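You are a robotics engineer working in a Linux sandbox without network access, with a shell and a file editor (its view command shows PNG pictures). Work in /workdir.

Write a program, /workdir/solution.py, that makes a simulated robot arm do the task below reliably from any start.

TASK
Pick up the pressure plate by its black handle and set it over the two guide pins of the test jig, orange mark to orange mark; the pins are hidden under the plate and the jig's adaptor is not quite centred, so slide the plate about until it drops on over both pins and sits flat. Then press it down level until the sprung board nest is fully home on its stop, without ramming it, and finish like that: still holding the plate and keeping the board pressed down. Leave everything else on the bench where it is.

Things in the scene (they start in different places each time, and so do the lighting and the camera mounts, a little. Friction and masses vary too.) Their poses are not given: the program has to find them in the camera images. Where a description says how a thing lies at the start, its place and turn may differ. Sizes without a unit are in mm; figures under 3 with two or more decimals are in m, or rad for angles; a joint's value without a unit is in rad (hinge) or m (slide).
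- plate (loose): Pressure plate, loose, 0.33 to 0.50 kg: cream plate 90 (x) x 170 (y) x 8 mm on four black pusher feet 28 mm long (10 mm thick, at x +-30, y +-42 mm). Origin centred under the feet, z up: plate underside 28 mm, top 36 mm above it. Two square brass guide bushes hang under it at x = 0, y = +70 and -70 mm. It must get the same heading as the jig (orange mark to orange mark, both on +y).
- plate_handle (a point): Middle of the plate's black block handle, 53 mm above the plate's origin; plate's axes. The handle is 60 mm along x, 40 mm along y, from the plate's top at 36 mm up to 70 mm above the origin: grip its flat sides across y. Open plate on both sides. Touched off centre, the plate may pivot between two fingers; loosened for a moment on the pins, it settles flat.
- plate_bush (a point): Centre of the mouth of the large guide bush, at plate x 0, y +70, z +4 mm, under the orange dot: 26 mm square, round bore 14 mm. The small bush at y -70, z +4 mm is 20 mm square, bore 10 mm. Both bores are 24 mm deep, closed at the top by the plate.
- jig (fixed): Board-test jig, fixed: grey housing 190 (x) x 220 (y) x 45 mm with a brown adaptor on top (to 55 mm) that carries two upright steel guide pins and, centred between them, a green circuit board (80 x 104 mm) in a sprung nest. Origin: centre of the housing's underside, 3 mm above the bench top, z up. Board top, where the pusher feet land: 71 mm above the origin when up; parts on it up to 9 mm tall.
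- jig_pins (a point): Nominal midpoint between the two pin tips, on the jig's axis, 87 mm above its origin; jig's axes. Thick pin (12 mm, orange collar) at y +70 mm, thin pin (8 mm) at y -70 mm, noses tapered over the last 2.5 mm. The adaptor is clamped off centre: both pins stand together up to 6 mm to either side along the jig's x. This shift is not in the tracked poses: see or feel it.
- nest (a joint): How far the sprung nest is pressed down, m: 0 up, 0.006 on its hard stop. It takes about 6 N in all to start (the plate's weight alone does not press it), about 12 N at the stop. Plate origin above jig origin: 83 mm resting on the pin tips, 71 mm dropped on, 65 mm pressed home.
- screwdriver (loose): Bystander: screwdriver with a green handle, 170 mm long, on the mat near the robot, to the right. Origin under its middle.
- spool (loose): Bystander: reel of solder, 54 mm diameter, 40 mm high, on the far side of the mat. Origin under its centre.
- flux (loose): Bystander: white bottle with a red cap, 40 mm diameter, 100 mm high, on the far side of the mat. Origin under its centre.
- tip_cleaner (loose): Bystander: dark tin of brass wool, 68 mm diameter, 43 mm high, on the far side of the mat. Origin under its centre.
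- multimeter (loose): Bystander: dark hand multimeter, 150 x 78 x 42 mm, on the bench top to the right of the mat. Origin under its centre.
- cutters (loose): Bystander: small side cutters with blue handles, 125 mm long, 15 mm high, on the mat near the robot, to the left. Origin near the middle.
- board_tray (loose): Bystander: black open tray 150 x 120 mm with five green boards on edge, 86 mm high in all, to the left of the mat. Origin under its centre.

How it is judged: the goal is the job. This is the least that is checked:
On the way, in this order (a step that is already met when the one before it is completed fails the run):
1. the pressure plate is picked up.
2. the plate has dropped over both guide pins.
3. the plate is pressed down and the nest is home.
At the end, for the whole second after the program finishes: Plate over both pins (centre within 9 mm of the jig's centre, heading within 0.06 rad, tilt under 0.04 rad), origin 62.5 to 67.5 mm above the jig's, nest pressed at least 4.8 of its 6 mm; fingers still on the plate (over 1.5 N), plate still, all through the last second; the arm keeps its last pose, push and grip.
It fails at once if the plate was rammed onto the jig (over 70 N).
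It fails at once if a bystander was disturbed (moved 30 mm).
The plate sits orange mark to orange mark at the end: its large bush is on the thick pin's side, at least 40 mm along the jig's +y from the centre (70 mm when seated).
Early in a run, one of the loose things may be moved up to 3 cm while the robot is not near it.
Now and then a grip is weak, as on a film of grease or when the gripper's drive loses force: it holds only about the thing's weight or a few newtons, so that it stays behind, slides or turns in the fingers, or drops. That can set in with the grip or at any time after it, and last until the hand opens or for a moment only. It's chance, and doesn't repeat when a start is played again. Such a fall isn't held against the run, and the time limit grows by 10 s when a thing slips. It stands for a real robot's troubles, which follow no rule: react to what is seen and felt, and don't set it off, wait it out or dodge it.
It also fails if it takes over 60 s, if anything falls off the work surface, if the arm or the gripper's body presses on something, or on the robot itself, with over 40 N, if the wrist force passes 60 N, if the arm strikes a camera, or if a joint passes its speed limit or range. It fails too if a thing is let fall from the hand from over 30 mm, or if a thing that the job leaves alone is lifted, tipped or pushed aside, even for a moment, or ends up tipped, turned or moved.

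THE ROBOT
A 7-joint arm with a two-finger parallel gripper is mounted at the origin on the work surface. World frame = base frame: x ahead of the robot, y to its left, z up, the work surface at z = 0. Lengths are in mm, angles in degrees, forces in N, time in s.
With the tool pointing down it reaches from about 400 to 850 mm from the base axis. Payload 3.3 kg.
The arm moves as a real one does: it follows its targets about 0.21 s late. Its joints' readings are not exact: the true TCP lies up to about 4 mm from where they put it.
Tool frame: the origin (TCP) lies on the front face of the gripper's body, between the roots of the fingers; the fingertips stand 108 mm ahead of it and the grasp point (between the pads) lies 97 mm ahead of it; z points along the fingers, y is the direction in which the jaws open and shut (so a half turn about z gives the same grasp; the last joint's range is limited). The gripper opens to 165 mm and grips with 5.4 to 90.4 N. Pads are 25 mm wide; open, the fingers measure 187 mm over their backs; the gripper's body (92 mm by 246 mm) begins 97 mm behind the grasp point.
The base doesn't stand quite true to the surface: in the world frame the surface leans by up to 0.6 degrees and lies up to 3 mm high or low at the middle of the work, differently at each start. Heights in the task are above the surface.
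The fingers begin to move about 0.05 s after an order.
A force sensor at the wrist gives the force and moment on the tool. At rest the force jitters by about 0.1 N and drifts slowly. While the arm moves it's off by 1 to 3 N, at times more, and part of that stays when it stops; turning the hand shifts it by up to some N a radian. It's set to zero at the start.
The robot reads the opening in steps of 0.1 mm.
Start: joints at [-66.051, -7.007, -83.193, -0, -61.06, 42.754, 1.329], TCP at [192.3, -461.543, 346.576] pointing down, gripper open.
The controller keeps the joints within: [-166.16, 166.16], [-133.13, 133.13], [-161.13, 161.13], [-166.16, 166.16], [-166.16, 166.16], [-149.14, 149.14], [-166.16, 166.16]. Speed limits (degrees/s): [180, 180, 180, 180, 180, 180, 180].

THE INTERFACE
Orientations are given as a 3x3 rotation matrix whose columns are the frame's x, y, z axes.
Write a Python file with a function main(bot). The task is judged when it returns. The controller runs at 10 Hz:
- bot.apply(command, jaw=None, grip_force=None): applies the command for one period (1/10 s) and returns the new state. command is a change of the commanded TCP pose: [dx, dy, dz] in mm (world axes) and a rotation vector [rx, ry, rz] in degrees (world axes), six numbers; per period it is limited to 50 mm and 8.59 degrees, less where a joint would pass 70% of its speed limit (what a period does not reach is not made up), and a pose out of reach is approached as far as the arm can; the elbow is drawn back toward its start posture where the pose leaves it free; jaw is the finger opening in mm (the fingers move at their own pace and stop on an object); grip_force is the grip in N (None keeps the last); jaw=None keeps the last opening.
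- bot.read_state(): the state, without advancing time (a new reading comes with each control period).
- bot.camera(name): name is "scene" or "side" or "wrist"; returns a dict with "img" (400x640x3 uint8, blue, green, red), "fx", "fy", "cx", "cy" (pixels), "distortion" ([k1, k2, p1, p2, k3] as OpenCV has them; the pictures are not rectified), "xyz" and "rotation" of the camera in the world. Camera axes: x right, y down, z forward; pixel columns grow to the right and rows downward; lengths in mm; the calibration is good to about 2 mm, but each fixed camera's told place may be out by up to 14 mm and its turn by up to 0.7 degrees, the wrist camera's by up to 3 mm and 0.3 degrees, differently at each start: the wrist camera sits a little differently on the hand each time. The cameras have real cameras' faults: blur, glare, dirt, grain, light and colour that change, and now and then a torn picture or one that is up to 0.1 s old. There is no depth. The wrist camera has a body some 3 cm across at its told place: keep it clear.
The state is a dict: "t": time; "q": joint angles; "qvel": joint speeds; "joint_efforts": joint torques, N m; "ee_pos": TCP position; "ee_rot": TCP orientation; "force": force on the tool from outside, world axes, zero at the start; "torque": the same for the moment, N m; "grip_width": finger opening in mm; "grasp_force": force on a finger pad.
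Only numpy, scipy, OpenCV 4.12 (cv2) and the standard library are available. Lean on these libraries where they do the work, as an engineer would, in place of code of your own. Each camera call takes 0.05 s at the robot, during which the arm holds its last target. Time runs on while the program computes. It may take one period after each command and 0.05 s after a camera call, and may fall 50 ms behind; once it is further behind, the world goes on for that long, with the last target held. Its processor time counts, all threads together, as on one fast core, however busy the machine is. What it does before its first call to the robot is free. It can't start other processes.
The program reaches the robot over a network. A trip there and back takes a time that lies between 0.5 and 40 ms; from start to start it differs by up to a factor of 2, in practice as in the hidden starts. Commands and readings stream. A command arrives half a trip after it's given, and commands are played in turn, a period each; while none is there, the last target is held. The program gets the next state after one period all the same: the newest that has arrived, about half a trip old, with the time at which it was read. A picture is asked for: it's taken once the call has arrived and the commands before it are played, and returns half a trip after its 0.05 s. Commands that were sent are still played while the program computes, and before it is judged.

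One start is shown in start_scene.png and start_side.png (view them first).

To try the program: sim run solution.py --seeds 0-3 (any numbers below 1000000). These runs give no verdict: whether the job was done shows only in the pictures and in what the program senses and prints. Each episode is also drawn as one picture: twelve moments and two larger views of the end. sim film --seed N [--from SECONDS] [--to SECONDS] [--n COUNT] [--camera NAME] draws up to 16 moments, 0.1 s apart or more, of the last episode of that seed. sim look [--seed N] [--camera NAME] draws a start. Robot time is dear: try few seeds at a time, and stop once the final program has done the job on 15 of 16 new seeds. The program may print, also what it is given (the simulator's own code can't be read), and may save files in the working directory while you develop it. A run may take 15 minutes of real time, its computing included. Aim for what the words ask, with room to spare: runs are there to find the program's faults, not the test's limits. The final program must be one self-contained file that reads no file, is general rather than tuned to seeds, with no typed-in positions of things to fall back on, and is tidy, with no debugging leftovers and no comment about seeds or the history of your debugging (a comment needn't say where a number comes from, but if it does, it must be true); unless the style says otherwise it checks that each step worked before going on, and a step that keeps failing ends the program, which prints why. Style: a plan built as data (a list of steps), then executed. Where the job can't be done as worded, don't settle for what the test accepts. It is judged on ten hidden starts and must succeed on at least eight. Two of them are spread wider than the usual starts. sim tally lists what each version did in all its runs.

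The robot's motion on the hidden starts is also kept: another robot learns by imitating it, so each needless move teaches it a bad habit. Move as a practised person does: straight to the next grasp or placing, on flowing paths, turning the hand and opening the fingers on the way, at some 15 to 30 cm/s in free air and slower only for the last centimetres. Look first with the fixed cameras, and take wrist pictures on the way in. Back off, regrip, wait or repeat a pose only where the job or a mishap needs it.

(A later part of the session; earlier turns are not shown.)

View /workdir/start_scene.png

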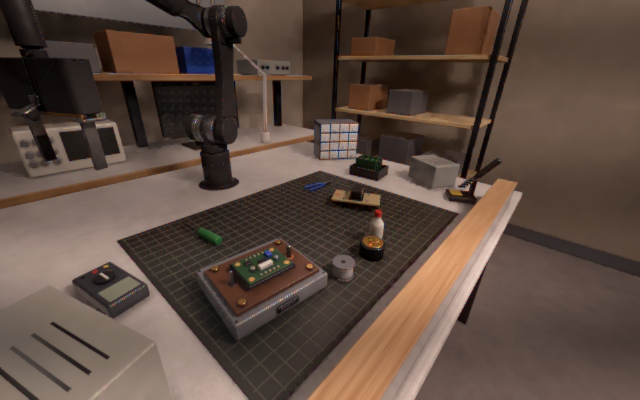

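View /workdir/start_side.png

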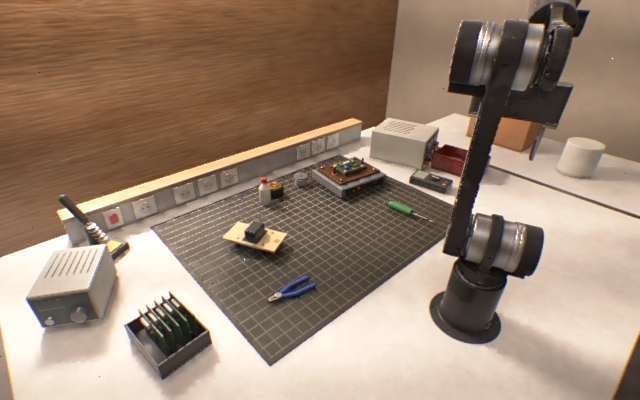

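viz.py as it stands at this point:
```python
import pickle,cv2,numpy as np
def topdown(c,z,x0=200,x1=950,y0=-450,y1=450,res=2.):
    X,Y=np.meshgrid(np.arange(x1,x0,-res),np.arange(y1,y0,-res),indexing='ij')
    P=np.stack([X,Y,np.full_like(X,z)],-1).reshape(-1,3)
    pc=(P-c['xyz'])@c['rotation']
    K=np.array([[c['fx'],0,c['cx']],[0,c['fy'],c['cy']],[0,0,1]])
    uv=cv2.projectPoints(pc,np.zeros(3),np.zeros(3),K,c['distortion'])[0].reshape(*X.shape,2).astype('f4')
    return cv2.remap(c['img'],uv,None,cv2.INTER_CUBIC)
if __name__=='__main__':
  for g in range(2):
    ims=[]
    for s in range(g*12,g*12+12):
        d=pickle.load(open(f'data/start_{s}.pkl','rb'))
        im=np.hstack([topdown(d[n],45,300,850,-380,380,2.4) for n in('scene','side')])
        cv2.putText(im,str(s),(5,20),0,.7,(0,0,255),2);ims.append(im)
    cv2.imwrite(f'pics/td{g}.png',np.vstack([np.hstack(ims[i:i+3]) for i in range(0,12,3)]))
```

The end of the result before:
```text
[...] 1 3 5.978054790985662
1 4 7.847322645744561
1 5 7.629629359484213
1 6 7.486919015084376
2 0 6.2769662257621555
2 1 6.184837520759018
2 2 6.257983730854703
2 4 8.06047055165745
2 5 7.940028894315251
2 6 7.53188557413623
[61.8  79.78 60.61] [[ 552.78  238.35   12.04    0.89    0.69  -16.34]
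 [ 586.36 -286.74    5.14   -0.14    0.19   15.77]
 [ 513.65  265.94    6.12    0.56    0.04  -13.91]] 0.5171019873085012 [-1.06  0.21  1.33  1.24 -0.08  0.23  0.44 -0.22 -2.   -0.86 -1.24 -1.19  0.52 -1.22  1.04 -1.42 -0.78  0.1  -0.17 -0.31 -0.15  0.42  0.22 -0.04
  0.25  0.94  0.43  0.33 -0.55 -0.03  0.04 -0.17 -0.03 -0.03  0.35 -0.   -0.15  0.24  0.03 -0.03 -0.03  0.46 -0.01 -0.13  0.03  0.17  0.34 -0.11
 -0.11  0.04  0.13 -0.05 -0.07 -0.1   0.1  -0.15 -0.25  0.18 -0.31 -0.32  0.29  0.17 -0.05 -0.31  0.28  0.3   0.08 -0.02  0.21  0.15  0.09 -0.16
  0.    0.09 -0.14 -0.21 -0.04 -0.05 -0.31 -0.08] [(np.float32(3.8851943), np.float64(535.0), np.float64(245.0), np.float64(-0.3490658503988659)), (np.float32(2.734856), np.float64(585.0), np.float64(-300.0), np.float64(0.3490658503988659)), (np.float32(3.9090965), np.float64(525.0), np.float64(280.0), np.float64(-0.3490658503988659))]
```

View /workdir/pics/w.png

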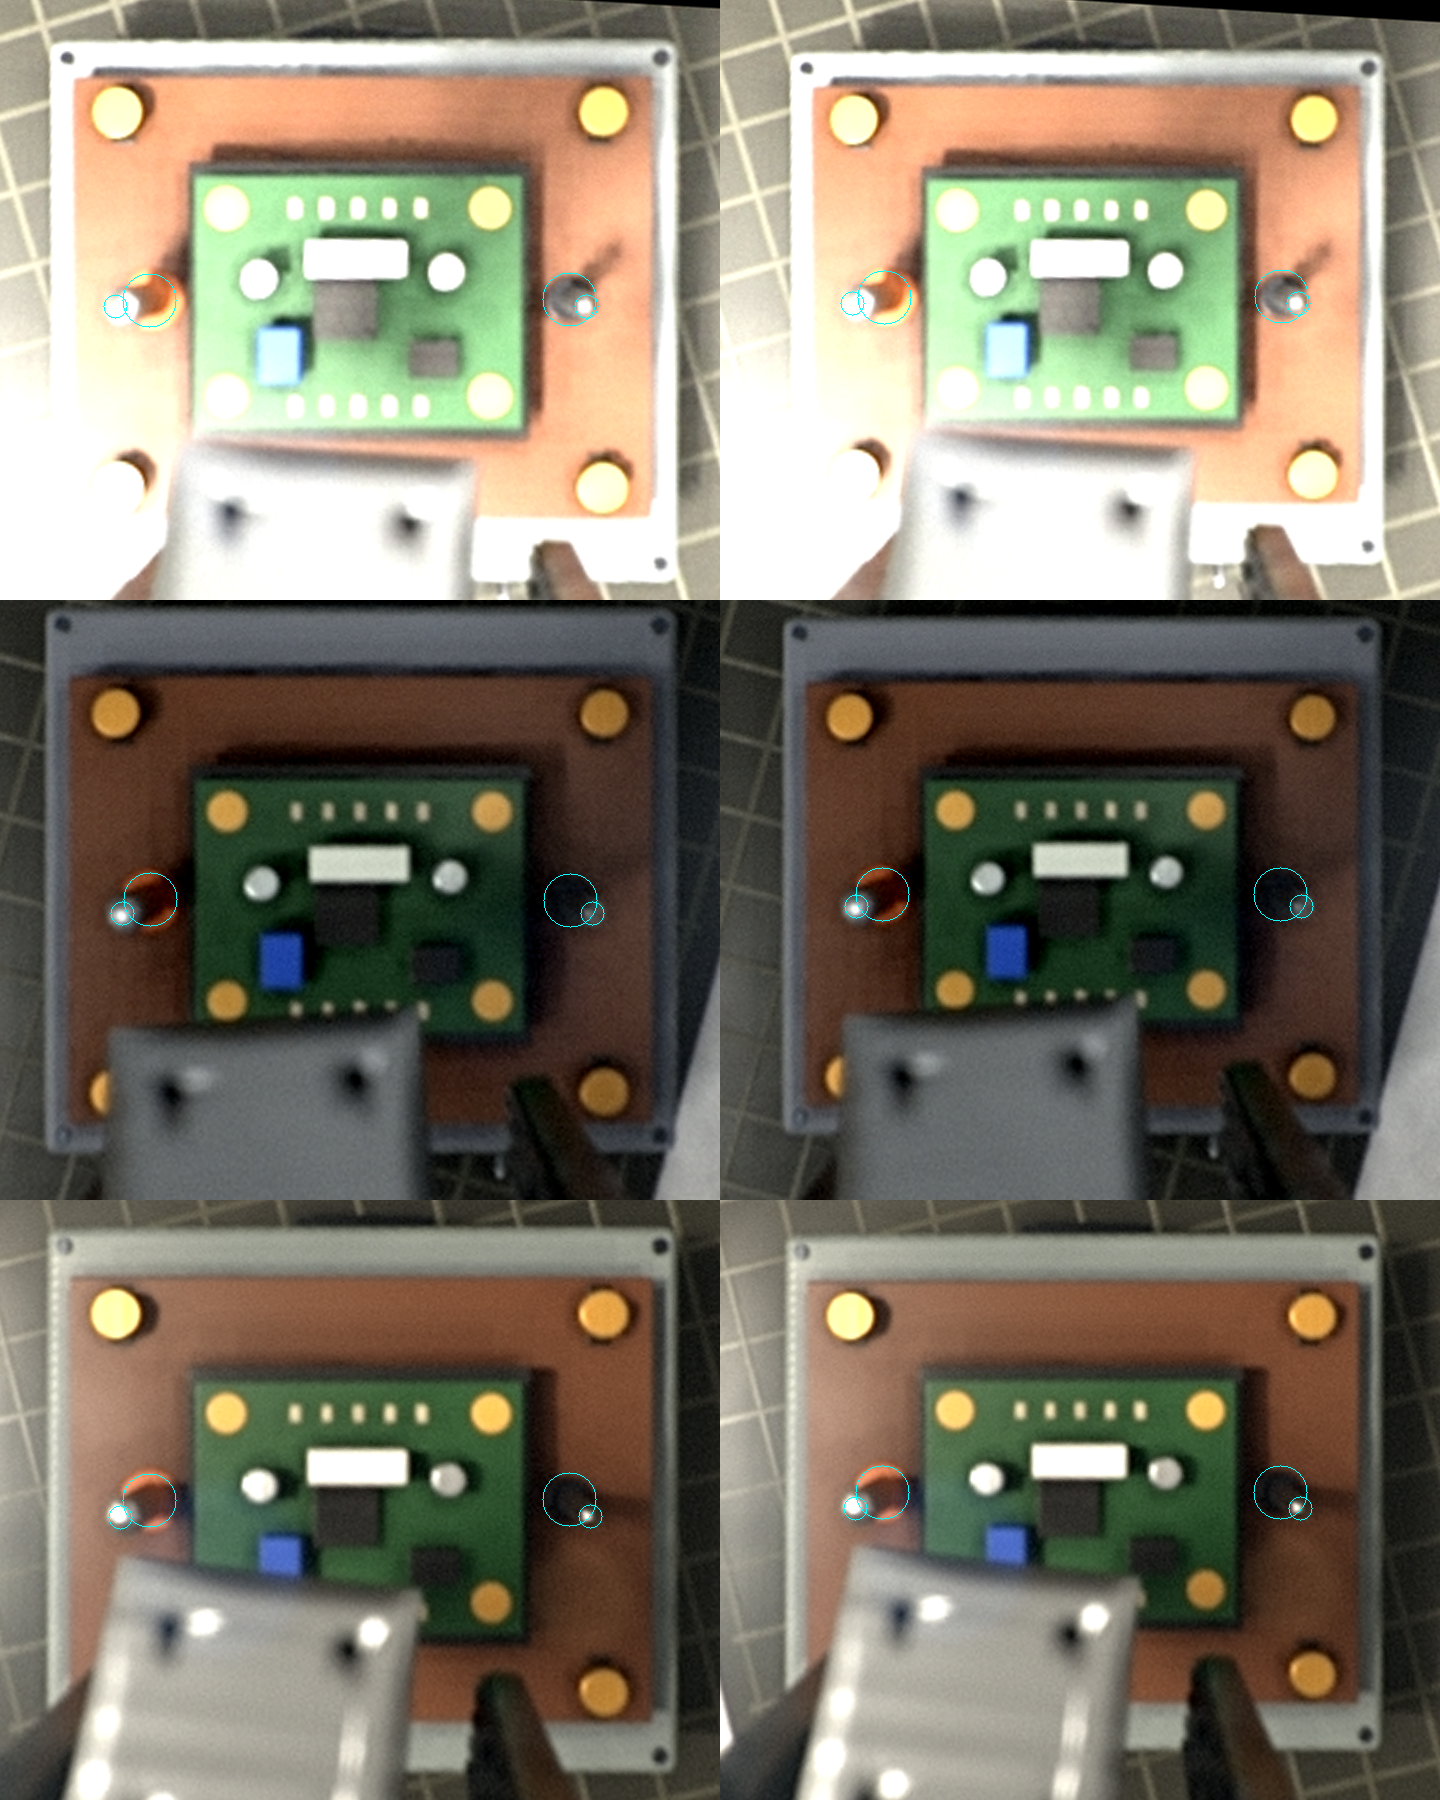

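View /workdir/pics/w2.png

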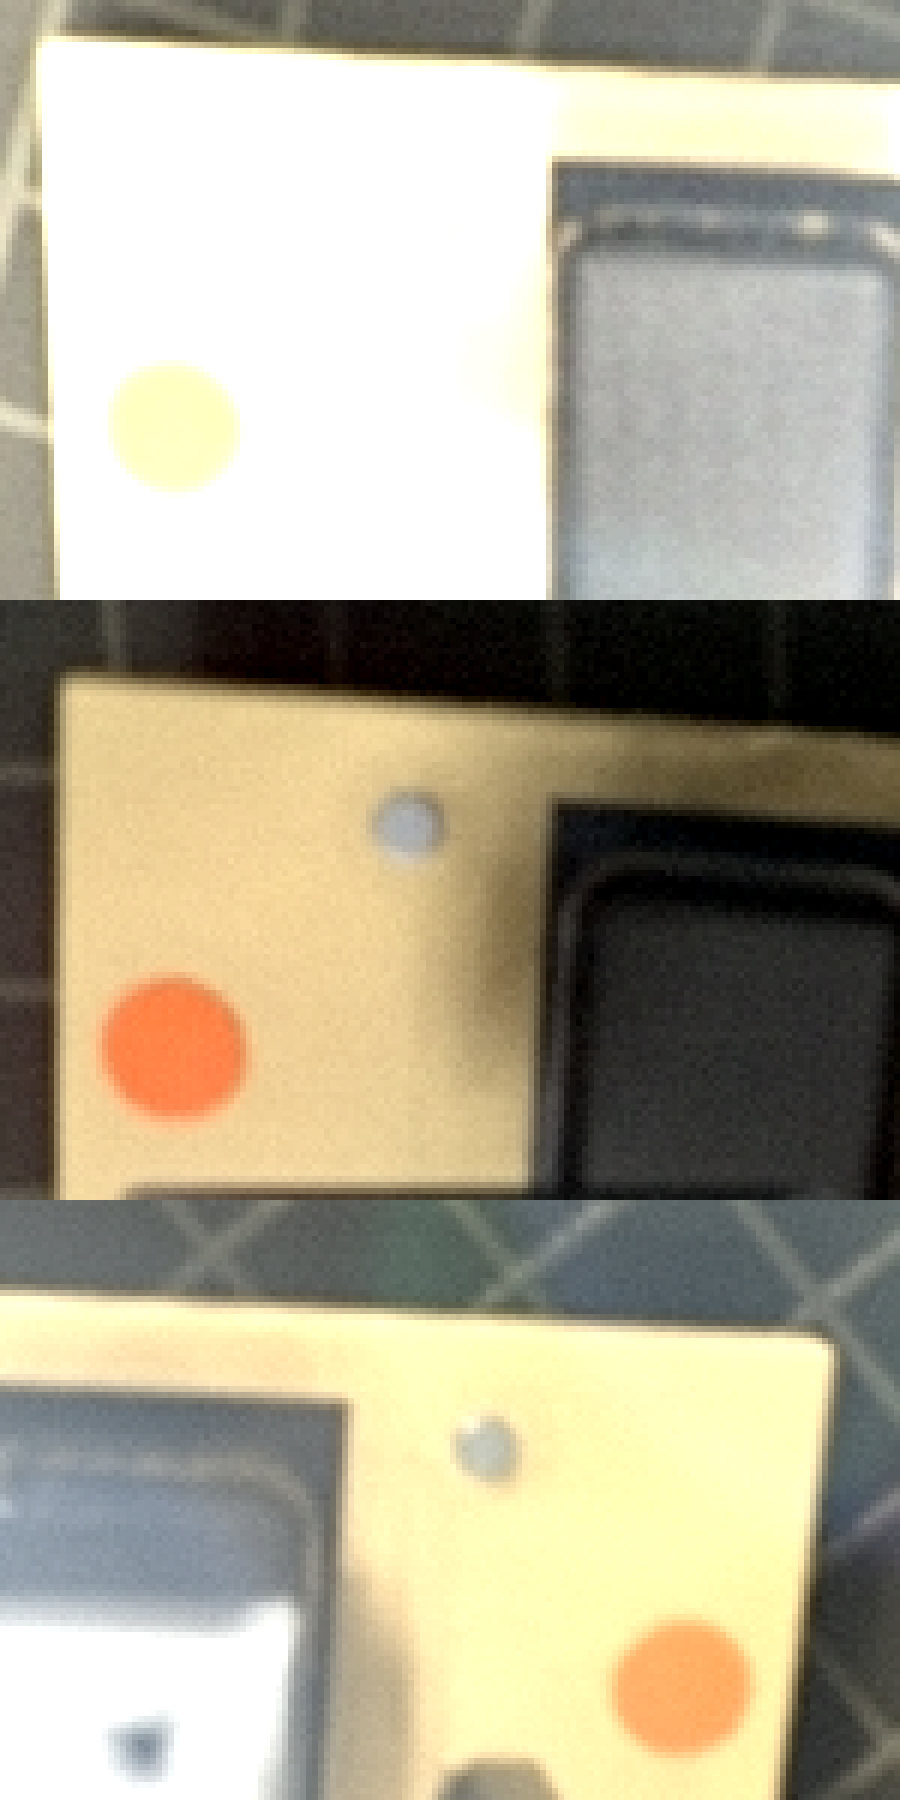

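```bash
cd /workdir; cat > part_vision.py <<'E'
"""Set the pressure plate over the jig's guide pins and press the board nest home.

The fixed cameras find the plate and the jig roughly. The wrist camera measures them on the
way in; over the jig it sees both in one picture, so that errors of the arm and of the camera
mount cancel. Seating and pressing go by the wrist force. Units: mm, degrees, N, s.
"""
from collections import Counter, namedtuple
from itertools import product

import cv2
import numpy as np
from scipy.ndimage import map_coordinates
from scipy.optimize import least_squares
from scipy.spatial.transform import Rotation

cv2.setNumThreads(1)

# The things, each in its own frame. The jig's frame is centred between its pins.
MAT_TOP = 3.0
PLATE_HALF, PLATE_TOP = (45.0, 85.0), 36.0
HANDLE_HALF, HANDLE_MIDDLE, HANDLE_TOP = (30.0, 20.0), 53.0, 70.0
PIN_Y, DOT_RADIUS = 70.0, 9.0
ADAPTOR_HALF, ADAPTOR_TOP, BOARD_TOP = (74.0, 95.0), 55.0, 71.0
BOARD_HALF = (40.0, 52.0)
CORNERS = list(product((-1, 1), repeat=2))
GOLD_DISCS = ([((30.0 * i, 42.0 * j, BOARD_TOP), 6.0) for i, j in CORNERS]   # pads on the board
              + [((62.0 * i, 80.0 * j, 61.0), 7.5) for i, j in CORNERS])     # adaptor's knobs
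BLUE_PART = (-16.0, 25.0, 78.0)
ON_PINS, DROPPED, HOME = 83.0, 71.0, 65.0     # plate's origin above the jig's

# The robot.
GRASP_DEPTH, FINGER_LENGTH = 97.0, 108.0
WORK_CENTRE, WORK_REACH = (570.0, 0.0), (330.0, 500.0)


class Failed(Exception):
    """A step did not do what it should; the message says why."""


# ---------------------------------------------------------------- poses (4x4 matrices)

def pose(xyz=(0, 0, 0), heading=0.0, tilt=(0, 0)):
    """A frame turned about the vertical by heading, then tipped about world x and y by tilt."""
    m = np.eye(4)
    m[:3, :3] = Rotation.from_euler("zxy", [heading, *tilt], degrees=True).as_matrix()
    m[:3, 3] = xyz
    return m


def angles(m):
    """The heading and the two tilts of a frame, as pose() takes them."""
    return Rotation.from_matrix(m[:3, :3]).as_euler("zxy", degrees=True)


def heading_of(m):
    return angles(m)[0]


def tilt_of(m):
    return np.degrees(np.arccos(np.clip(m[2, 2], -1, 1)))


def place(m, points):
    return np.asarray(points, float) @ m[:3, :3].T + m[:3, 3]


def wrap(angle):
    return (angle + 180.0) % 360.0 - 180.0


HALF_TURN = pose(heading=180.0)
inv = np.linalg.inv


# ---------------------------------------------------------------- pictures

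# Colour measures, as weights on the logarithms of blue, green and red.
BRIGHT, CREAM, RED, GOLD, BLUE = (0.2, 0.5, 0.3), (-1.5, 1.25, 1.0), (0, -2, 2), (0, 0.4, 0.6), (1, 0, -1)


class Picture:
    """A camera picture with its calibration and a mask of the pixels that show the bench."""

    def __init__(self, shot):
        self.image = shot["img"]
        self.eye, self.axes = np.asarray(shot["xyz"], float), np.asarray(shot["rotation"], float)
        self.focal, self.centre = np.array([shot["fx"], shot["fy"]]), np.array([shot["cx"], shot["cy"]])
        self.distortion = np.asarray(shot["distortion"], float)
        self.clear = np.ones(self.image.shape[:2], np.uint8)

    def project(self, points):
        """Pixels of world points (cv2.projectPoints is too slow for whole grids)."""
        p = (points - self.eye) @ self.axes
        x, y = (p[..., i] / np.maximum(p[..., 2], 1.0) for i in (0, 1))
        k1, k2, p1, p2, k3 = self.distortion
        r2 = np.minimum(x * x + y * y, 2.0)
        gain = 1 + r2 * (k1 + r2 * (k2 + r2 * k3))
        return self.centre + self.focal * np.stack([x * gain + 2 * p1 * x * y + p2 * (r2 + 2 * x * x),
                                                    y * gain + 2 * p2 * x * y + p1 * (r2 + 2 * y * y)], -1)

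    def hide(self, points):
        """Mask out whatever lies behind the convex body with these world corners."""
        cv2.fillConvexPoly(self.clear, cv2.convexHull(self.project(points).astype(np.int32)), 0)

    def shows(self, pixels):
        return map_coordinates(self.clear, [pixels[..., 1], pixels[..., 0]], order=0) > 0

    def colours(self, points):
        """Logarithms of the colours seen at a 2-D array of world points; NaN where hidden."""
        pixels = self.project(points).astype(np.float32)
        colours = np.log(cv2.remap(self.image, pixels, None, cv2.INTER_LINEAR) + np.float32(20))
        colours[cv2.remap(self.clear, pixels, None, cv2.INTER_NEAREST) == 0] = np.nan
        return colours

    def patch(self, frame, centre, radius):
        """Mean log colour of a small level patch of a thing; NaN if any of it is hidden."""
        steps = np.linspace(-radius, radius, 5)
        points = [[np.add(centre, (x, y, 0)) for x in steps] for y in steps]
        return self.colours(place(frame, points)).mean((0, 1))


def box(half, low, high):
    return np.array([(i * half[0], j * half[1], z) for i, j in CORNERS for z in (low, high)])


# ---------------------------------------------------------------- models of what is seen

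def rectangle(half, z, spacing):
    """Points and outward normals along a level rectangle, short of its corners."""
    rows = []
    for axis, side in product((0, 1), (-1, 1)):
        reach = half[1 - axis] - 6
        for along in np.linspace(-reach, reach, round(2 * reach / spacing) + 1):
            normal = side * np.eye(3)[axis]
            rows.append((normal * half[axis] + along * np.eye(3)[1 - axis] + (0, 0, z), normal))
    return np.array(rows)


def circle(centre, radius, count):
    """Points and outward normals round a level circle."""
    turn = np.linspace(0, 2 * np.pi, count, endpoint=False)
    normals = np.c_[np.cos(turn), np.sin(turn), np.zeros(count)]
    return np.stack([centre + radius * normals, normals], 1)


def across(edge, inward, outward):
    """Pairs of points on either side of an edge, the inner one first."""
    return np.stack([edge[:, 0] - inward * edge[:, 1], edge[:, 0] + outward * edge[:, 1]], 1)


# A pattern lies at about one height and lists pairs of points, of which the first has more of
# a colour measure than the second.
Pattern = namedtuple("Pattern", "height parts")
PLATE_ENDS = [((25 * i, 62 * j, PLATE_TOP), (8 * i, 5 * j, PLATE_TOP)) for i, j in CORNERS]
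PLATE_ROUGH = Pattern(PLATE_TOP, [(CREAM, across(rectangle(PLATE_HALF, PLATE_TOP, 26), 9, 9)),
                                  (CREAM, np.array(PLATE_ENDS * 2, float))])
PLATE_CLOSE = Pattern(PLATE_TOP, [(BRIGHT, across(rectangle(PLATE_HALF, PLATE_TOP, 12), 3.5, 3.5)),
                                  (BRIGHT, np.array(PLATE_ENDS * 2, float))])
BOARD_RIM = [((62 * i, 66 * j, ADAPTOR_TOP), (22 * i, 30 * j, BOARD_TOP)) for i, j in CORNERS]
JIG_ROUGH = Pattern(ADAPTOR_TOP, [(RED, across(rectangle(ADAPTOR_HALF, ADAPTOR_TOP, 32), 9, 9)),
                                  (RED, np.array(BOARD_RIM * 2, float))])
JIG_MIDDLING = Pattern(ADAPTOR_TOP, [(RED, across(rectangle(ADAPTOR_HALF, ADAPTOR_TOP, 12), 4, 4))])
JIG_CLOSE = Pattern(66.0, [(GOLD, across(circle(c, r, 8), 3.5, 3.5)) for c, r in GOLD_DISCS])

# An outline lists edges with the colour weights by which they darken outwards.
GREY = (0.2, 0.5, 0.3)
PLATE_OUTLINE = [(GREY, rectangle(PLATE_HALF, PLATE_TOP, 3.0))]
PLATE_DOT = ((-0.5, -0.5, 0.0), circle((0, PIN_Y, PLATE_TOP), DOT_RADIUS, 32))
JIG_OUTLINE = [((0.0, 0.5, 0.5), circle(c, r, 24)) for c, r in GOLD_DISCS]


# ---------------------------------------------------------------- finding and measuring

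def search(pictures, pattern, guess, reach, step, turns, slack=0):
    """Slide and turn a level pattern about a guess; return the best pose and its score (up to 1).

    slack is the number of steps by which the pictures may disagree.
    """
    count = np.ceil(np.broadcast_to(reach, 2) / step).astype(int)
    margin = int(140 / step) + 2
    xs, ys = (guess[i, 3] + step * np.arange(-n - margin, n + margin + 1) for i, n in enumerate(count))
    level = guess[2, 3] + pattern.height
    grid = np.stack(np.meshgrid(xs, ys, [level], indexing="ij"), -1)[:, :, 0]
    nx, ny = 2 * count + 1
    frames = [pose(guess[:3, 3], heading_of(guess) + turn) for turn in turns]
    scores = np.zeros((len(frames), nx, ny), np.float32)
    for picture in pictures:
        colours = picture.colours(grid)
        views = {measure: colours @ np.float32(measure) / 0.3 for measure in dict(pattern.parts)}
        for frame, score in zip(frames, scores):
            total = np.zeros_like(score)
            for measure, pairs in pattern.parts:
                rays = place(frame, pairs) - picture.eye
                seen = picture.eye + rays * (level - picture.eye[2]) / rays[..., 2:]
                cells = np.clip(np.rint((seen - guess[:3, 3])[..., :2] / step) + margin, 0, 2 * margin)
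                view = views[measure]
                for (i, j), (k, m) in cells.astype(int):
                    total += np.fmin(np.fmax(view[i:i + nx, j:j + ny] - view[k:k + nx, m:m + ny], 0), 1)
            score += cv2.dilate(total, np.ones((2 * slack + 1,) * 2))
    turn, i, j = np.unravel_index(scores.argmax(), scores.shape)
    best = pose((xs[i + margin], ys[j + margin], guess[2, 3]), heading_of(frames[turn]))
    search.scores=scores/ (len(pictures) * sum(len(pairs) for _, pairs in pattern.parts))
    return best, scores.max() / (len(pictures) * sum(len(pairs) for _, pairs in pattern.parts))


Fit = namedtuple("Fit", "pose support")


def fit_outline(picture, outline, guess, reaches, tilt_spread):
    """Refine a pose on the picture's edges, sought within each of reaches (pixels) in turn.

    Glare widens bright things, so an edge offset is fitted too. support is the number of outline
    points that end up on an edge.
    """
    points, normals = np.concatenate([edge for _, edge in outline]).transpose(1, 0, 2)
    weights = np.concatenate([np.tile(colour, (len(edge), 1)) for colour, edge in outline])
    tangents = np.cross(normals, (0, 0, 1))
    image = cv2.GaussianBlur(picture.image.astype(np.float32), (0, 0), 0.8)
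    start = np.r_[guess[:3, 3], angles(guess), 0.0]
    spread = np.array([50, 50, 50, 30, tilt_spread, tilt_spread, 0.5])
    x = start

    def frame(x):
        return pose(x[:3], x[3], x[4:6])

    for reach in reaches:
        pixels, along = (picture.project(place(frame(x), p)) for p in (points, points + 0.1 * tangents))
        outward = (along - pixels)[:, ::-1] * (1, -1)
        outward /= np.linalg.norm(outward, axis=1, keepdims=True)
        offsets = np.arange(-reach - 0.5, reach + 0.51, 0.5)
        lines = pixels[:, None] + offsets[:, None] * outward[:, None]
        profiles = cv2.remap(image, lines.astype(np.float32), None, cv2.INTER_CUBIC)
        fall = -np.gradient(np.einsum("nkc,nc->nk", profiles, weights), 0.5, axis=1)
        peak = fall[:, 1:-1].argmax(1) + 1
        before, top, after = (fall[np.arange(len(fall)), peak + i] for i in (-1, 0, 1))
        good = picture.shows(lines).all(1) & (top > 3.0) & (top > before) & (top > after)
        if good.sum() < 20:
            return Fit(guess, 0)
        found = offsets[peak[good]] + 0.25 * (after - before)[good] / (2 * top - before - after)[good]
        edges = pixels[good] + found[:, None] * outward[good]

        def misses(x):
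            gap = edges - picture.project(place(frame(x), points[good]))
            return np.r_[(gap * outward[good]).sum(1) - x[6], (x - start) / spread]

        result = least_squares(misses, x, loss=edge_loss(good.sum(), max(0.4, reach / 6)), max_nfev=6)
        x = result.x
    fit_outline.dbg=(edges,result.fun[:-7],x)
    return Fit(frame(x), int((abs(result.fun[:-len(x)]) < 1.0).sum()))


def edge_loss(count, scale):
    """Cauchy loss on the first count residuals, squares on the rest, for least_squares."""
    def loss(z):
        rho = np.array([z, np.ones_like(z), np.zeros_like(z)])
        rho[0, :count] = scale ** 2 * np.log1p(z[:count] / scale ** 2)
        rho[1, :count] = 1 / (1 + z[:count] / scale ** 2)
        return rho
    return loss


def dot_evidence(picture, plate, measure):
    """How much more the plate's +y end looks marked than its -y end."""
    ends = []
    for y in (PIN_Y, -PIN_Y):
        beside = [picture.patch(plate, (x, y, PLATE_TOP), 4) @ measure for x in (-22, 22)]
        ends.append(picture.patch(plate, (0, y, PLATE_TOP), 5) @ measure - np.fmax(*beside))
    return np.fmax(ends[0], 0) - np.fmax(ends[1], 0)


def collar_evidence(picture, jig):
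    """How much better the orange collar and the board's blue part fit this heading than its reverse."""
    def marks(frame):
        return (picture.patch(frame, BLUE_PART, 6) @ BLUE
                + picture.patch(frame, (0, PIN_Y, ADAPTOR_TOP + 2), 7) @ RED / 2)
    return np.nan_to_num(marks(jig) - marks(jig @ HALF_TURN))


def locate(pictures, rough, close, evidence):
    """Find a thing on the mat in the fixed cameras' pictures; return its pose and score."""
    guess, score = search(pictures, rough, pose((*WORK_CENTRE, MAT_TOP)), WORK_REACH, 6.0,
                          np.arange(-90, 90, 10), slack=1)
    locate.scores=search.scores
    views = [search([p], close, guess, 24, 2.0, np.arange(-12, 13, 2)) for p in pictures]
    trust = np.array([s for _, s in views]) ** 4 + 1e-9
    turn = np.average([wrap(heading_of(m) - heading_of(guess)) for m, _ in views], weights=trust)
    found = pose(np.average([m[:3, 3] for m, _ in views], 0, trust), heading_of(guess) + turn)
    locate.dbg=[(round(heading_of(m)),round(float(s),2),round(float(evidence(p, m)),2)) for p, (m, s) in zip(pictures, views)]
    if sum(evidence(p, m) for p, (m, _) in zip(pictures, views)) < 0:
        found = found @ HALF_TURN
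    return found, score
E
cat > t1.py <<'E'
from part_vision import *
import pickle,time,glob
np.set_printoptions(precision=2,suppress=True,linewidth=170)
def second():
    M=locate.scores.max(0);i,j=np.unravel_index(M.argmax(),M.shape);M[max(i-17,0):i+17,max(j-17,0):j+17]=0;return M.max()
for s in range(24):
    d=pickle.load(open(f'data/start_{s}.pkl','rb'));P=[Picture(d['scene']),Picture(d['side'])]
    t=time.process_time()
    p,sp=locate(P,PLATE_ROUGH,PLATE_CLOSE,lambda a,b:dot_evidence(a,b,RED));a=(second(),locate.dbg)
    j,sj=locate(P,JIG_ROUGH,JIG_MIDDLING,collar_evidence);b=(second(),locate.dbg)
    print(s,p[:2,3].round(),round(heading_of(p)),'%.2f/%.2f'%(sp,a[0]),a[1],'|',j[:2,3].round(),round(heading_of(j)),'%.2f/%.2f'%(sj,b[0]),b[1],round(time.process_time()-t,2))
for f in sorted(glob.glob('data/w_*')):
    d=pickle.load(open(f,'rb'));print(d['log'][0][1]['t'],d['log'][0][1]['ee_pos'])
    for k,(c,s,m) in enumerate(d['pics']):
        P=Picture(c);P.clear[190:,200:355]=0;P.clear[300:]=0;P.clear[225:,355:400]=0;t=time.process_time()
        if k<2:
            g,sc=search([P],JIG_CLOSE,pose((*d['j'][1:3],3),np.degrees(d['j'][3])),30,2.,np.arange(-10,11,2));t1=time.process_time();F=fit_outline(P,JIG_OUTLINE,g,(5,3,2),.5);ev=collar_evidence(P,F.pose)
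        else:
            g,sc=search([P],PLATE_CLOSE,pose((*d['p'][1:3],3),np.degrees(d['p'][3])),54,3.,np.arange(-16,17,4));t1=time.process_time();F=fit_outline(P,PLATE_OUTLINE,g,(8,4,2),.5);ev=dot_evidence(P,F.pose,(-1,-1,1))
        print(k,m,'%.2f'%sc,g[:3,3],F.pose[:3,3],angles(F.pose),F.support,len(fit_outline.dbg[1]),'%.2f ev %.2f  t %.3f %.3f'%(fit_outline.dbg[2][6],ev,t1-t,time.process_time()-t1))
E
OMP_NUM_THREADS=1 python3 t1.py
```

```text
0 [534. -25.] -74 0.82/0.72 [(-74, 0.57, 0.04), (-74, 0.91, 0.32)] | [535. 246.] -16 0.72/0.42 [(-16, 0.41, 0.03), (-16, 0.78, 0.86)] 0.13
1 [623. 253.] -5 0.81/0.67 [(-4, 0.72, 0.4), (-6, 0.93, 0.51)] | [ 567. -271.] 18 0.64/0.40 [(22, 0.36, 0.02), (18, 0.84, 1.23)] 0.13
2 [ 528. -148.] -132 0.89/0.66 [(48, 0.98, -0.42), (48, 0.97, 0.0)] | [524. 273.] -15 0.74/0.45 [(-14, 0.6, 0.05), (-16, 0.77, 0.68)] 0.12
3 [ 603. -237.] -15 0.91/0.69 [(-14, 0.94, 0.59), (-16, 0.81, 0.33)] | [647.  88.] 12 0.83/0.54 [(12, 0.84, -0.17), (10, 0.59, 0.68)] 0.12
4 [ 510. -275.] -132 0.85/0.73 [(48, 0.84, -0.44), (48, 0.94, 0.01)] | [634.  99.] -14 0.77/0.55 [(-14, 0.57, -0.1), (-14, 0.82, 0.8)] 0.12
5 [576. -83.] -73 0.87/0.77 [(-72, 0.9, 0.36), (-74, 0.86, 0.26)] | [611. 152.] -6 0.68/0.49 [(-4, 0.57, -0.2), (-6, 0.76, 0.87)] 0.12
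6 [679. -81.] -160 0.87/0.70 [(20, 0.91, -0.51), (20, 0.81, -0.34)] | [497. 240.] -3 0.81/0.52 [(-2, 0.58, -0.34), (-4, 0.65, 0.91)] 0.12
7 [601. 315.] -122 0.94/0.74 [(58, 0.69, 0.0), (58, 1.0, -0.29)] | [ 539. -134.] -9 0.83/0.44 [(-8, 0.62, 0.11), (-10, 0.66, 0.94)] 0.12
8 [ 569. -223.] 79 0.82/0.70 [(78, 0.89, 0.15), (80, 0.83, 0.34)] | [479. 235.] 10 0.68/0.43 [(4, 0.33, -0.38), (10, 0.77, 0.8)] 0.13
9 [588. 142.] -94 0.69/0.66 [(-94, 0.71, 0.16), (-94, 0.92, 0.32)] | [606. -51.] 10 0.74/0.45 [(4, 0.45, 0.07), (10, 0.82, 1.12)] 0.12
10 [ 534. -237.] 48 0.90/0.69 [(48, 0.99, 0.09), (48, 0.95, 0.3)] | [564. 206.] -12 0.72/0.42 [(-12, 0.49, 0.03), (-12, 0.69, 0.67)] 0.12
11 [ 570. -184.] 158 0.94/0.75 [(-22, 0.93, -0.69), (-22, 0.86, -0.34)] | [567.  79.] -16 0.80/0.46 [(-16, 0.69, 0.53), (-16, 0.73, 0.94)] 0.12
12 [629. 318.] 10 0.75/0.73 [(12, 0.49, 0.06), (10, 0.91, 0.49)] | [ 603. -227.] -12 0.80/0.39 [(-12, 0.91, 0.53), (-10, 0.56, 0.57)] 0.12
13 [ 510. -175.] 166 0.95/0.66 [(-14, 0.91, -0.53), (-14, 0.9, -0.33)] | [529. 257.] 0 0.81/0.54 [(2, 0.6, -0.29), (0, 0.94, 0.99)] 0.12
14 [626. 131.] 65 0.87/0.67 [(68, 0.76, 0.1), (64, 1.0, 0.33)] | [ 607. -143.] 14 0.74/0.49 [(14, 0.77, 0.29), (14, 0.58, 0.35)] 0.12
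15 [657. 319.] 75 0.71/0.67 [(82, 0.37, 0.0), (74, 0.6, 0.0)] | [647. 256.] -16 0.65/0.46 [(-18, 0.56, 0.22), (-16, 0.76, 0.63)] 0.13
16 [454. 280.] 0 0.84/0.70 [(2, 0.64, 0.01), (0, 0.87, 0.44)] | [ 482. -147.] -6 0.73/0.40 [(-8, 0.59, 0.35), (-4, 0.57, 0.66)] 0.12
17 [ 448. -251.] 42 0.88/0.69 [(42, 0.88, 0.15), (42, 0.86, 0.48)] | [592. 198.] -3 0.72/0.43 [(-4, 0.58, 0.11), (-2, 0.67, 0.79)] 0.12
18 [589. 161.] -100 0.87/0.68 [(80, 0.83, -0.54), (80, 0.9, -0.43)] | [ 659. -219.] -14 0.71/0.43 [(-14, 0.76, 0.75), (-14, 0.6, 0.66)] 0.12
19 [519. 246.] -35 0.87/0.73 [(-36, 0.75, 0.0), (-34, 0.93, 0.53)] | [ 435. -132.] 2 0.78/0.44 [(2, 0.6, -0.14), (2, 0.72, 0.78)] 0.13
20 [522. 217.] 108 0.92/0.69 [(-72, 0.85, -0.4), (-72, 0.91, -0.51)] | [ 455. -137.] 2 0.85/0.45 [(0, 0.69, 0.41), (4, 0.63, 1.07)] 0.13
21 [ 559. -142.] 87 0.92/0.68 [(-94, 0.76, -0.36), (-92, 0.9, -0.27)] | [495. 250.] -14 0.77/0.44 [(-14, 0.42, 0.01), (-14, 0.85, 0.68)] 0.12
22 [645. 185.] 21 0.84/0.64 [(22, 0.85, -0.0), (20, 0.94, 0.39)] | [474. -79.] 5 0.83/0.48 [(2, 0.64, 0.29), (6, 0.82, 1.16)] 0.13
23 [636. -87.] 89 0.92/0.71 [(-92, 0.92, -0.67), (-90, 0.85, -0.19)] | [534. 126.] -14 0.68/0.45 [(-14, 0.65, -0.09), (-14, 0.67, 0.52)] 0.12
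0.5667 [ 192.85 -460.64  345.38]
0 still 0.57 [553. 239.   3.] [553.42 237.81   9.09] [-16.3    0.1   -0.01] 133 142 1.12 ev 0.29  t 0.013 0.030
1 still 0.57 [555. 237.   3.] [553.71 237.42   9.23] [-16.33   0.24  -0.07] 112 131 1.01 ev 0.29  t 0.011 0.023
2 still 0.67 [557. -60.   3.] [556.99 -60.87   9.58] [-73.41   0.07   0.11] 109 111 0.19 ev 0.12  t 0.006 0.022
3 mov 0.68 [557. -60.   3.] [557.   -60.82   9.25] [-73.44   0.14   0.15] 112 113 0.25 ev 0.13  t 0.007 0.023
4 mov 0.64 [557. -60.   3.] [556.94 -61.     9.08] [-73.4    0.15   0.12] 110 112 0.15 ev 0.13  t 0.007 0.023
5 mov 0.56 [557. -60.   3.] [556.75 -61.09   8.42] [-73.32   0.25   0.02] 105 107 0.15 ev 0.20  t 0.007 0.023
6 still 0.63 [557. -60.   3.] [556.73 -61.06   7.82] [-73.3    0.26  -0.02] 109 109 0.25 ev 0.23  t 0.007 0.024
0.5833 [ 192.16 -461.04  344.02]
0 still 0.88 [ 587. -288.    3.] [ 586.13 -286.44    4.18] [15.77 -0.01  0.13] 168 168 0.08 ev 1.64  t 0.011 0.027
1 still 0.69 [ 589. -286.    3.] [ 586.38 -286.58    4.14] [15.75  0.09  0.16] 126 126 0.13 ev 1.71  t 0.011 0.021
2 still 0.76 [652. 249.   3.] [652.89 250.94   0.67] [-4.72 -0.05  0.09] 116 116 0.18 ev 1.15  t 0.006 0.020
3 mov 0.76 [652. 249.   3.] [652.87 250.97   0.15] [-4.7  -0.08  0.13] 117 117 0.28 ev 1.15  t 0.006 0.020
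4 mov 0.78 [655. 249.   3.] [652.94 250.89   0.42] [-4.73 -0.07  0.15] 116 116 0.24 ev 1.13  t 0.007 0.022
5 mov 0.66 [655. 249.   3.] [653.41 250.72   0.93] [-4.72 -0.02  0.11] 101 101 0.05 ev 1.11  t 0.006 0.020
6 still 0.62 [655. 249.   3.] [653.46 250.71   1.07] [-4.68 -0.05  0.14] 101 101 0.10 ev 1.09  t 0.006 0.022
0.5667 [ 192.82 -460.54  345.37]
0 still 0.73 [513. 264.   3.] [513.4  265.65   4.84] [-13.93   0.18  -0.06] 141 141 0.26 ev 0.83  t 0.011 0.025
1 still 0.75 [513. 264.   3.] [513.67 265.68   4.66] [-13.94   0.24  -0.07] 143 143 0.27 ev 0.00  t 0.012 0.025
2 still 0.56 [ 536. -147.    3.] [ 536.97 -148.31    1.16] [46.77  0.01 -0.01] 95 95 -0.00 ev -0.47  t 0.007 0.020
3 mov 0.56 [ 536. -147.    3.] [ 536.96 -148.41    0.86] [46.77  0.   -0.  ] 95 95 -0.00 ev -0.50  t 0.007 0.022
4 mov 0.56 [ 536. -147.    3.] [ 536.97 -148.41    0.81] [46.75 -0.02  0.01] 90 90 0.00 ev -0.57  t 0.007 0.021
5 mov 0.50 [ 536. -147.    3.] [ 536.97 -148.48    0.56] [46.72 -0.03 -0.  ] 93 93 0.04 ev -0.78  t 0.007 0.024
6 still 0.50 [ 536. -147.    3.] [ 536.89 -148.54    0.47] [46.74 -0.03 -0.02] 93 93 0.07 ev -0.83  t 0.007 0.023
```

```bash
cd /workdir; python3 - <<'E'
t=open('part_vision.py').read()
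t=t.replace("""total += np.fmin(np.fmax(view[i:i + nx, j:j + ny] - view[k:k + nx, m:m + ny], 0), 1)""",
"""gap = view[i:i + nx, j:j + ny] - view[k:k + nx, m:m + ny]
                    np.add(total, gap.clip(-1, 1), out=total, where=gap == gap)""")
t=t.replace("""PLATE_ENDS = [((25 * i, 62 * j, PLATE_TOP), (8 * i, 5 * j, PLATE_TOP)) for i, j in CORNERS]""",
"""PLATE_ENDS = [((25 * i, 62 * j, PLATE_TOP), (8 * i, 5 * j, PLATE_TOP)) for i, j in CORNERS]""")
t=t.replace("colours @ np.float32(measure) / 0.3 for","colours @ np.float32(measure) / SC for").replace("MAT_TOP = 3.0","MAT_TOP = 3.0\nSC=.3")
open('part_vision.py','w').write(t)
E
cat > t2.py <<'E'
import part_vision as V
from part_vision import *
import pickle
np.set_printoptions(precision=2,suppress=True,linewidth=200)
D=[pickle.load(open(f'data/start_{s}.pkl','rb')) for s in range(24)]
for sc in(.3,.6,1.):
 for cr in[(-1.5,1.25,1.),(-1,1,1),(-2,1.5,1),(-2,2,.5),(-2.5,2,.75)]:
  V.SC=sc;o=[]
  pat=Pattern(36,[(cr,p) for _,p in PLATE_ROUGH.parts])
  for d in D:
    g,s=search([Picture(d['scene']),Picture(d['side'])],pat,pose((*WORK_CENTRE,3)),WORK_REACH,6.,np.arange(-90,90,10),1)
    M=search.scores.max(0);i,j=np.unravel_index(M.argmax(),M.shape);M[max(i-17,0):i+17,max(j-17,0):j+17]=0;o.append((s,s/M.max(),g[1,3]))
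  o=np.array(o);print(sc,cr,o[:,0].min(),np.sort(o[:,1])[[0,1,2,3,12]],o[15])
E
OMP_NUM_THREADS=1 python3 t2.py
```

```text
0.3 (-1.5, 1.25, 1.0) 0.6003894209861755 [1.   1.07 1.09 1.19 1.36] [  0.6   1.  264. ]
0.3 (-1, 1, 1) 0.6013391017913818 [1.01 1.03 1.04 1.16 1.37] [   0.6     1.01 -354.  ]
0.3 (-2, 1.5, 1) 0.5992151498794556 [1.03 1.04 1.04 1.06 1.26] [   0.6     1.04 -354.  ]
0.3 (-2, 2, 0.5) 0.5892496705055237 [1.01 1.01 1.07 1.08 1.32] [  0.59   1.01 246.  ]
0.3 (-2.5, 2, 0.75) 0.5580651760101318 [1.03 1.05 1.06 1.08 1.18] [   0.58    1.09 -354.  ]
0.6 (-1.5, 1.25, 1.0) 0.5422910451889038 [1.17 1.19 1.28 1.31 1.58] [   0.54    1.17 -354.  ]
0.6 (-1, 1, 1) 0.5477016568183899 [1.09 1.14 1.17 1.35 1.59] [   0.55    1.14 -354.  ]
0.6 (-2, 1.5, 1) 0.5342937111854553 [1.06 1.11 1.11 1.12 1.41] [   0.53    1.19 -354.  ]
0.6 (-2, 2, 0.5) 0.5318612456321716 [1.14 1.16 1.18 1.2  1.5 ] [   0.53    1.22 -354.  ]
0.6 (-2.5, 2, 0.75) 0.4175782799720764 [1.04 1.06 1.08 1.08 1.2 ] [   0.51    1.15 -354.  ]
1.0 (-1.5, 1.25, 1.0) 0.4867863655090332 [1.28 1.38 1.43 1.46 1.73] [   0.49    1.46 -354.  ]
1.0 (-1, 1, 1) 0.5003849267959595 [1.26 1.34 1.37 1.44 1.73] [   0.5     1.34 -354.  ]
1.0 (-2, 1.5, 1) 0.40136557817459106 [1.12 1.13 1.19 1.19 1.56] [   0.45    1.39 -354.  ]
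1.0 (-2, 2, 0.5) 0.4224279820919037 [1.08 1.13 1.28 1.29 1.62] [   0.43    1.39 -354.  ]
1.0 (-2.5, 2, 0.75) 0.33243510127067566 [1.01 1.05 1.05 1.07 1.18] [   0.38    1.18 -354.  ]
```

```bash
cd /workdir; python3 - <<'E'
t=open('part_vision.py').read()
t=t.replace("total = np.zeros_like(score)","total, squares = np.zeros_like(score), np.zeros_like(score)")
t=t.replace("""                    np.add(total, gap.clip(-1, 1), out=total, where=gap == gap)
""","""                    gap = cv2.patchNaNs(gap, 0).clip(-1, 1)
                    total += gap
                    squares += gap * gap
            n=sum(len(pairs) for _, pairs in pattern.parts)
            total=total-KK*np.sqrt(np.maximum(n*squares-total**2,0))
""").replace("SC=.3","SC=.3;KK=1")
open('part_vision.py','w').write(t)
t=open('t2.py').read()
t=t.replace("for sc in(.3,.6,1.):","for sc,V.KK in product((.6,1.,1.5),(0,.5,1)):").replace(",(-2,1.5,1),(-2,2,.5),(-2.5,2,.75)]",",(-1,1.5,.5)]").replace("s/M.max()","s-M.max()").replace("print(sc,","print(sc,V.KK,")
open('t2.py','w').write(t)
E
OMP_NUM_THREADS=1 python3 t2.py
```

```text
0.6 0 (-1.5, 1.25, 1.0) 0.5422910451889038 [0.08 0.11 0.13 0.15 0.27] [   0.54    0.08 -354.  ]
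0.6 0 (-1, 1, 1) 0.5477016568183899 [0.06 0.07 0.09 0.17 0.3 ] [   0.55    0.07 -354.  ]
0.6 0 (-1, 1.5, 0.5) 0.544219970703125 [0.05 0.07 0.08 0.17 0.3 ] [   0.54    0.07 -366.  ]
0.6 0.5 (-1.5, 1.25, 1.0) 0.327600359916687 [0.1  0.13 0.14 0.15 0.3 ] [   0.33    0.1  -354.  ]
0.6 0.5 (-1, 1, 1) 0.3342595398426056 [0.08 0.09 0.1  0.18 0.35] [   0.33    0.09 -366.  ]
0.6 0.5 (-1, 1.5, 0.5) 0.33284029364585876 [0.08 0.09 0.11 0.19 0.33] [   0.33    0.09 -366.  ]
0.6 1 (-1.5, 1.25, 1.0) 0.12328241765499115 [0.11 0.15 0.15 0.16 0.31] [   0.12    0.11 -366.  ]
0.6 1 (-1, 1, 1) 0.1371787041425705 [0.1  0.1  0.12 0.14 0.35] [   0.14    0.12 -366.  ]
0.6 1 (-1, 1.5, 0.5) 0.12197304517030716 [0.1  0.1  0.13 0.18 0.35] [   0.12    0.1  -366.  ]
1.0 0 (-1.5, 1.25, 1.0) 0.4867863655090332 [0.12 0.15 0.15 0.17 0.26] [   0.49    0.15 -354.  ]
1.0 0 (-1, 1, 1) 0.5003849267959595 [0.12 0.13 0.15 0.19 0.29] [   0.5     0.13 -354.  ]
1.0 0 (-1, 1.5, 0.5) 0.4914266765117645 [0.11 0.11 0.15 0.16 0.3 ] [   0.49    0.11 -354.  ]
1.0 0.5 (-1.5, 1.25, 1.0) 0.2828032672405243 [0.13 0.13 0.16 0.16 0.26] [   0.28    0.13 -354.  ]
1.0 0.5 (-1, 1, 1) 0.29672327637672424 [0.12 0.13 0.15 0.2  0.33] [   0.3     0.12 -366.  ]
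1.0 0.5 (-1, 1.5, 0.5) 0.2894066274166107 [0.11 0.12 0.16 0.17 0.31] [   0.29    0.11 -366.  ]
1.0 1 (-1.5, 1.25, 1.0) 0.12186287343502045 [0.12 0.13 0.13 0.13 0.23] [   0.14    0.13 -366.  ]
1.0 1 (-1, 1, 1) 0.12440671771764755 [0.11 0.12 0.13 0.14 0.3 ] [   0.12    0.12 -366.  ]
1.0 1 (-1, 1.5, 0.5) 0.11184798926115036 [0.11 0.13 0.13 0.16 0.3 ] [   0.11    0.11 -366.  ]
1.5 0 (-1.5, 1.25, 1.0) 0.3489130139350891 [0.08 0.1  0.11 0.11 0.18] [   0.35    0.1  -354.  ]
1.5 0 (-1, 1, 1) 0.3911885619163513 [0.12 0.15 0.16 0.17 0.22] [   0.39    0.12 -354.  ]
1.5 0 (-1, 1.5, 0.5) 0.37709808349609375 [0.12 0.14 0.15 0.15 0.24] [   0.38    0.12 -354.  ]
1.5 0.5 (-1.5, 1.25, 1.0) 0.19891811907291412 [0.09 0.1  0.13 0.13 0.18] [   0.2    0.1 -354. ]
1.5 0.5 (-1, 1, 1) 0.209866464138031 [0.09 0.13 0.14 0.16 0.25] [   0.21    0.09 -366.  ]
1.5 0.5 (-1, 1.5, 0.5) 0.19709068536758423 [0.08 0.13 0.13 0.14 0.25] [   0.2     0.08 -366.  ]
1.5 1 (-1.5, 1.25, 1.0) 0.05874154716730118 [0.06 0.08 0.09 0.09 0.14] [   0.09    0.09 -366.  ]
1.5 1 (-1, 1, 1) 0.08980706334114075 [0.08 0.09 0.09 0.1  0.19] [   0.09    0.09 -366.  ]
1.5 1 (-1, 1.5, 0.5) 0.07863762974739075 [0.07 0.09 0.1  0.11 0.2 ] [   0.08    0.07 -366.  ]
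```

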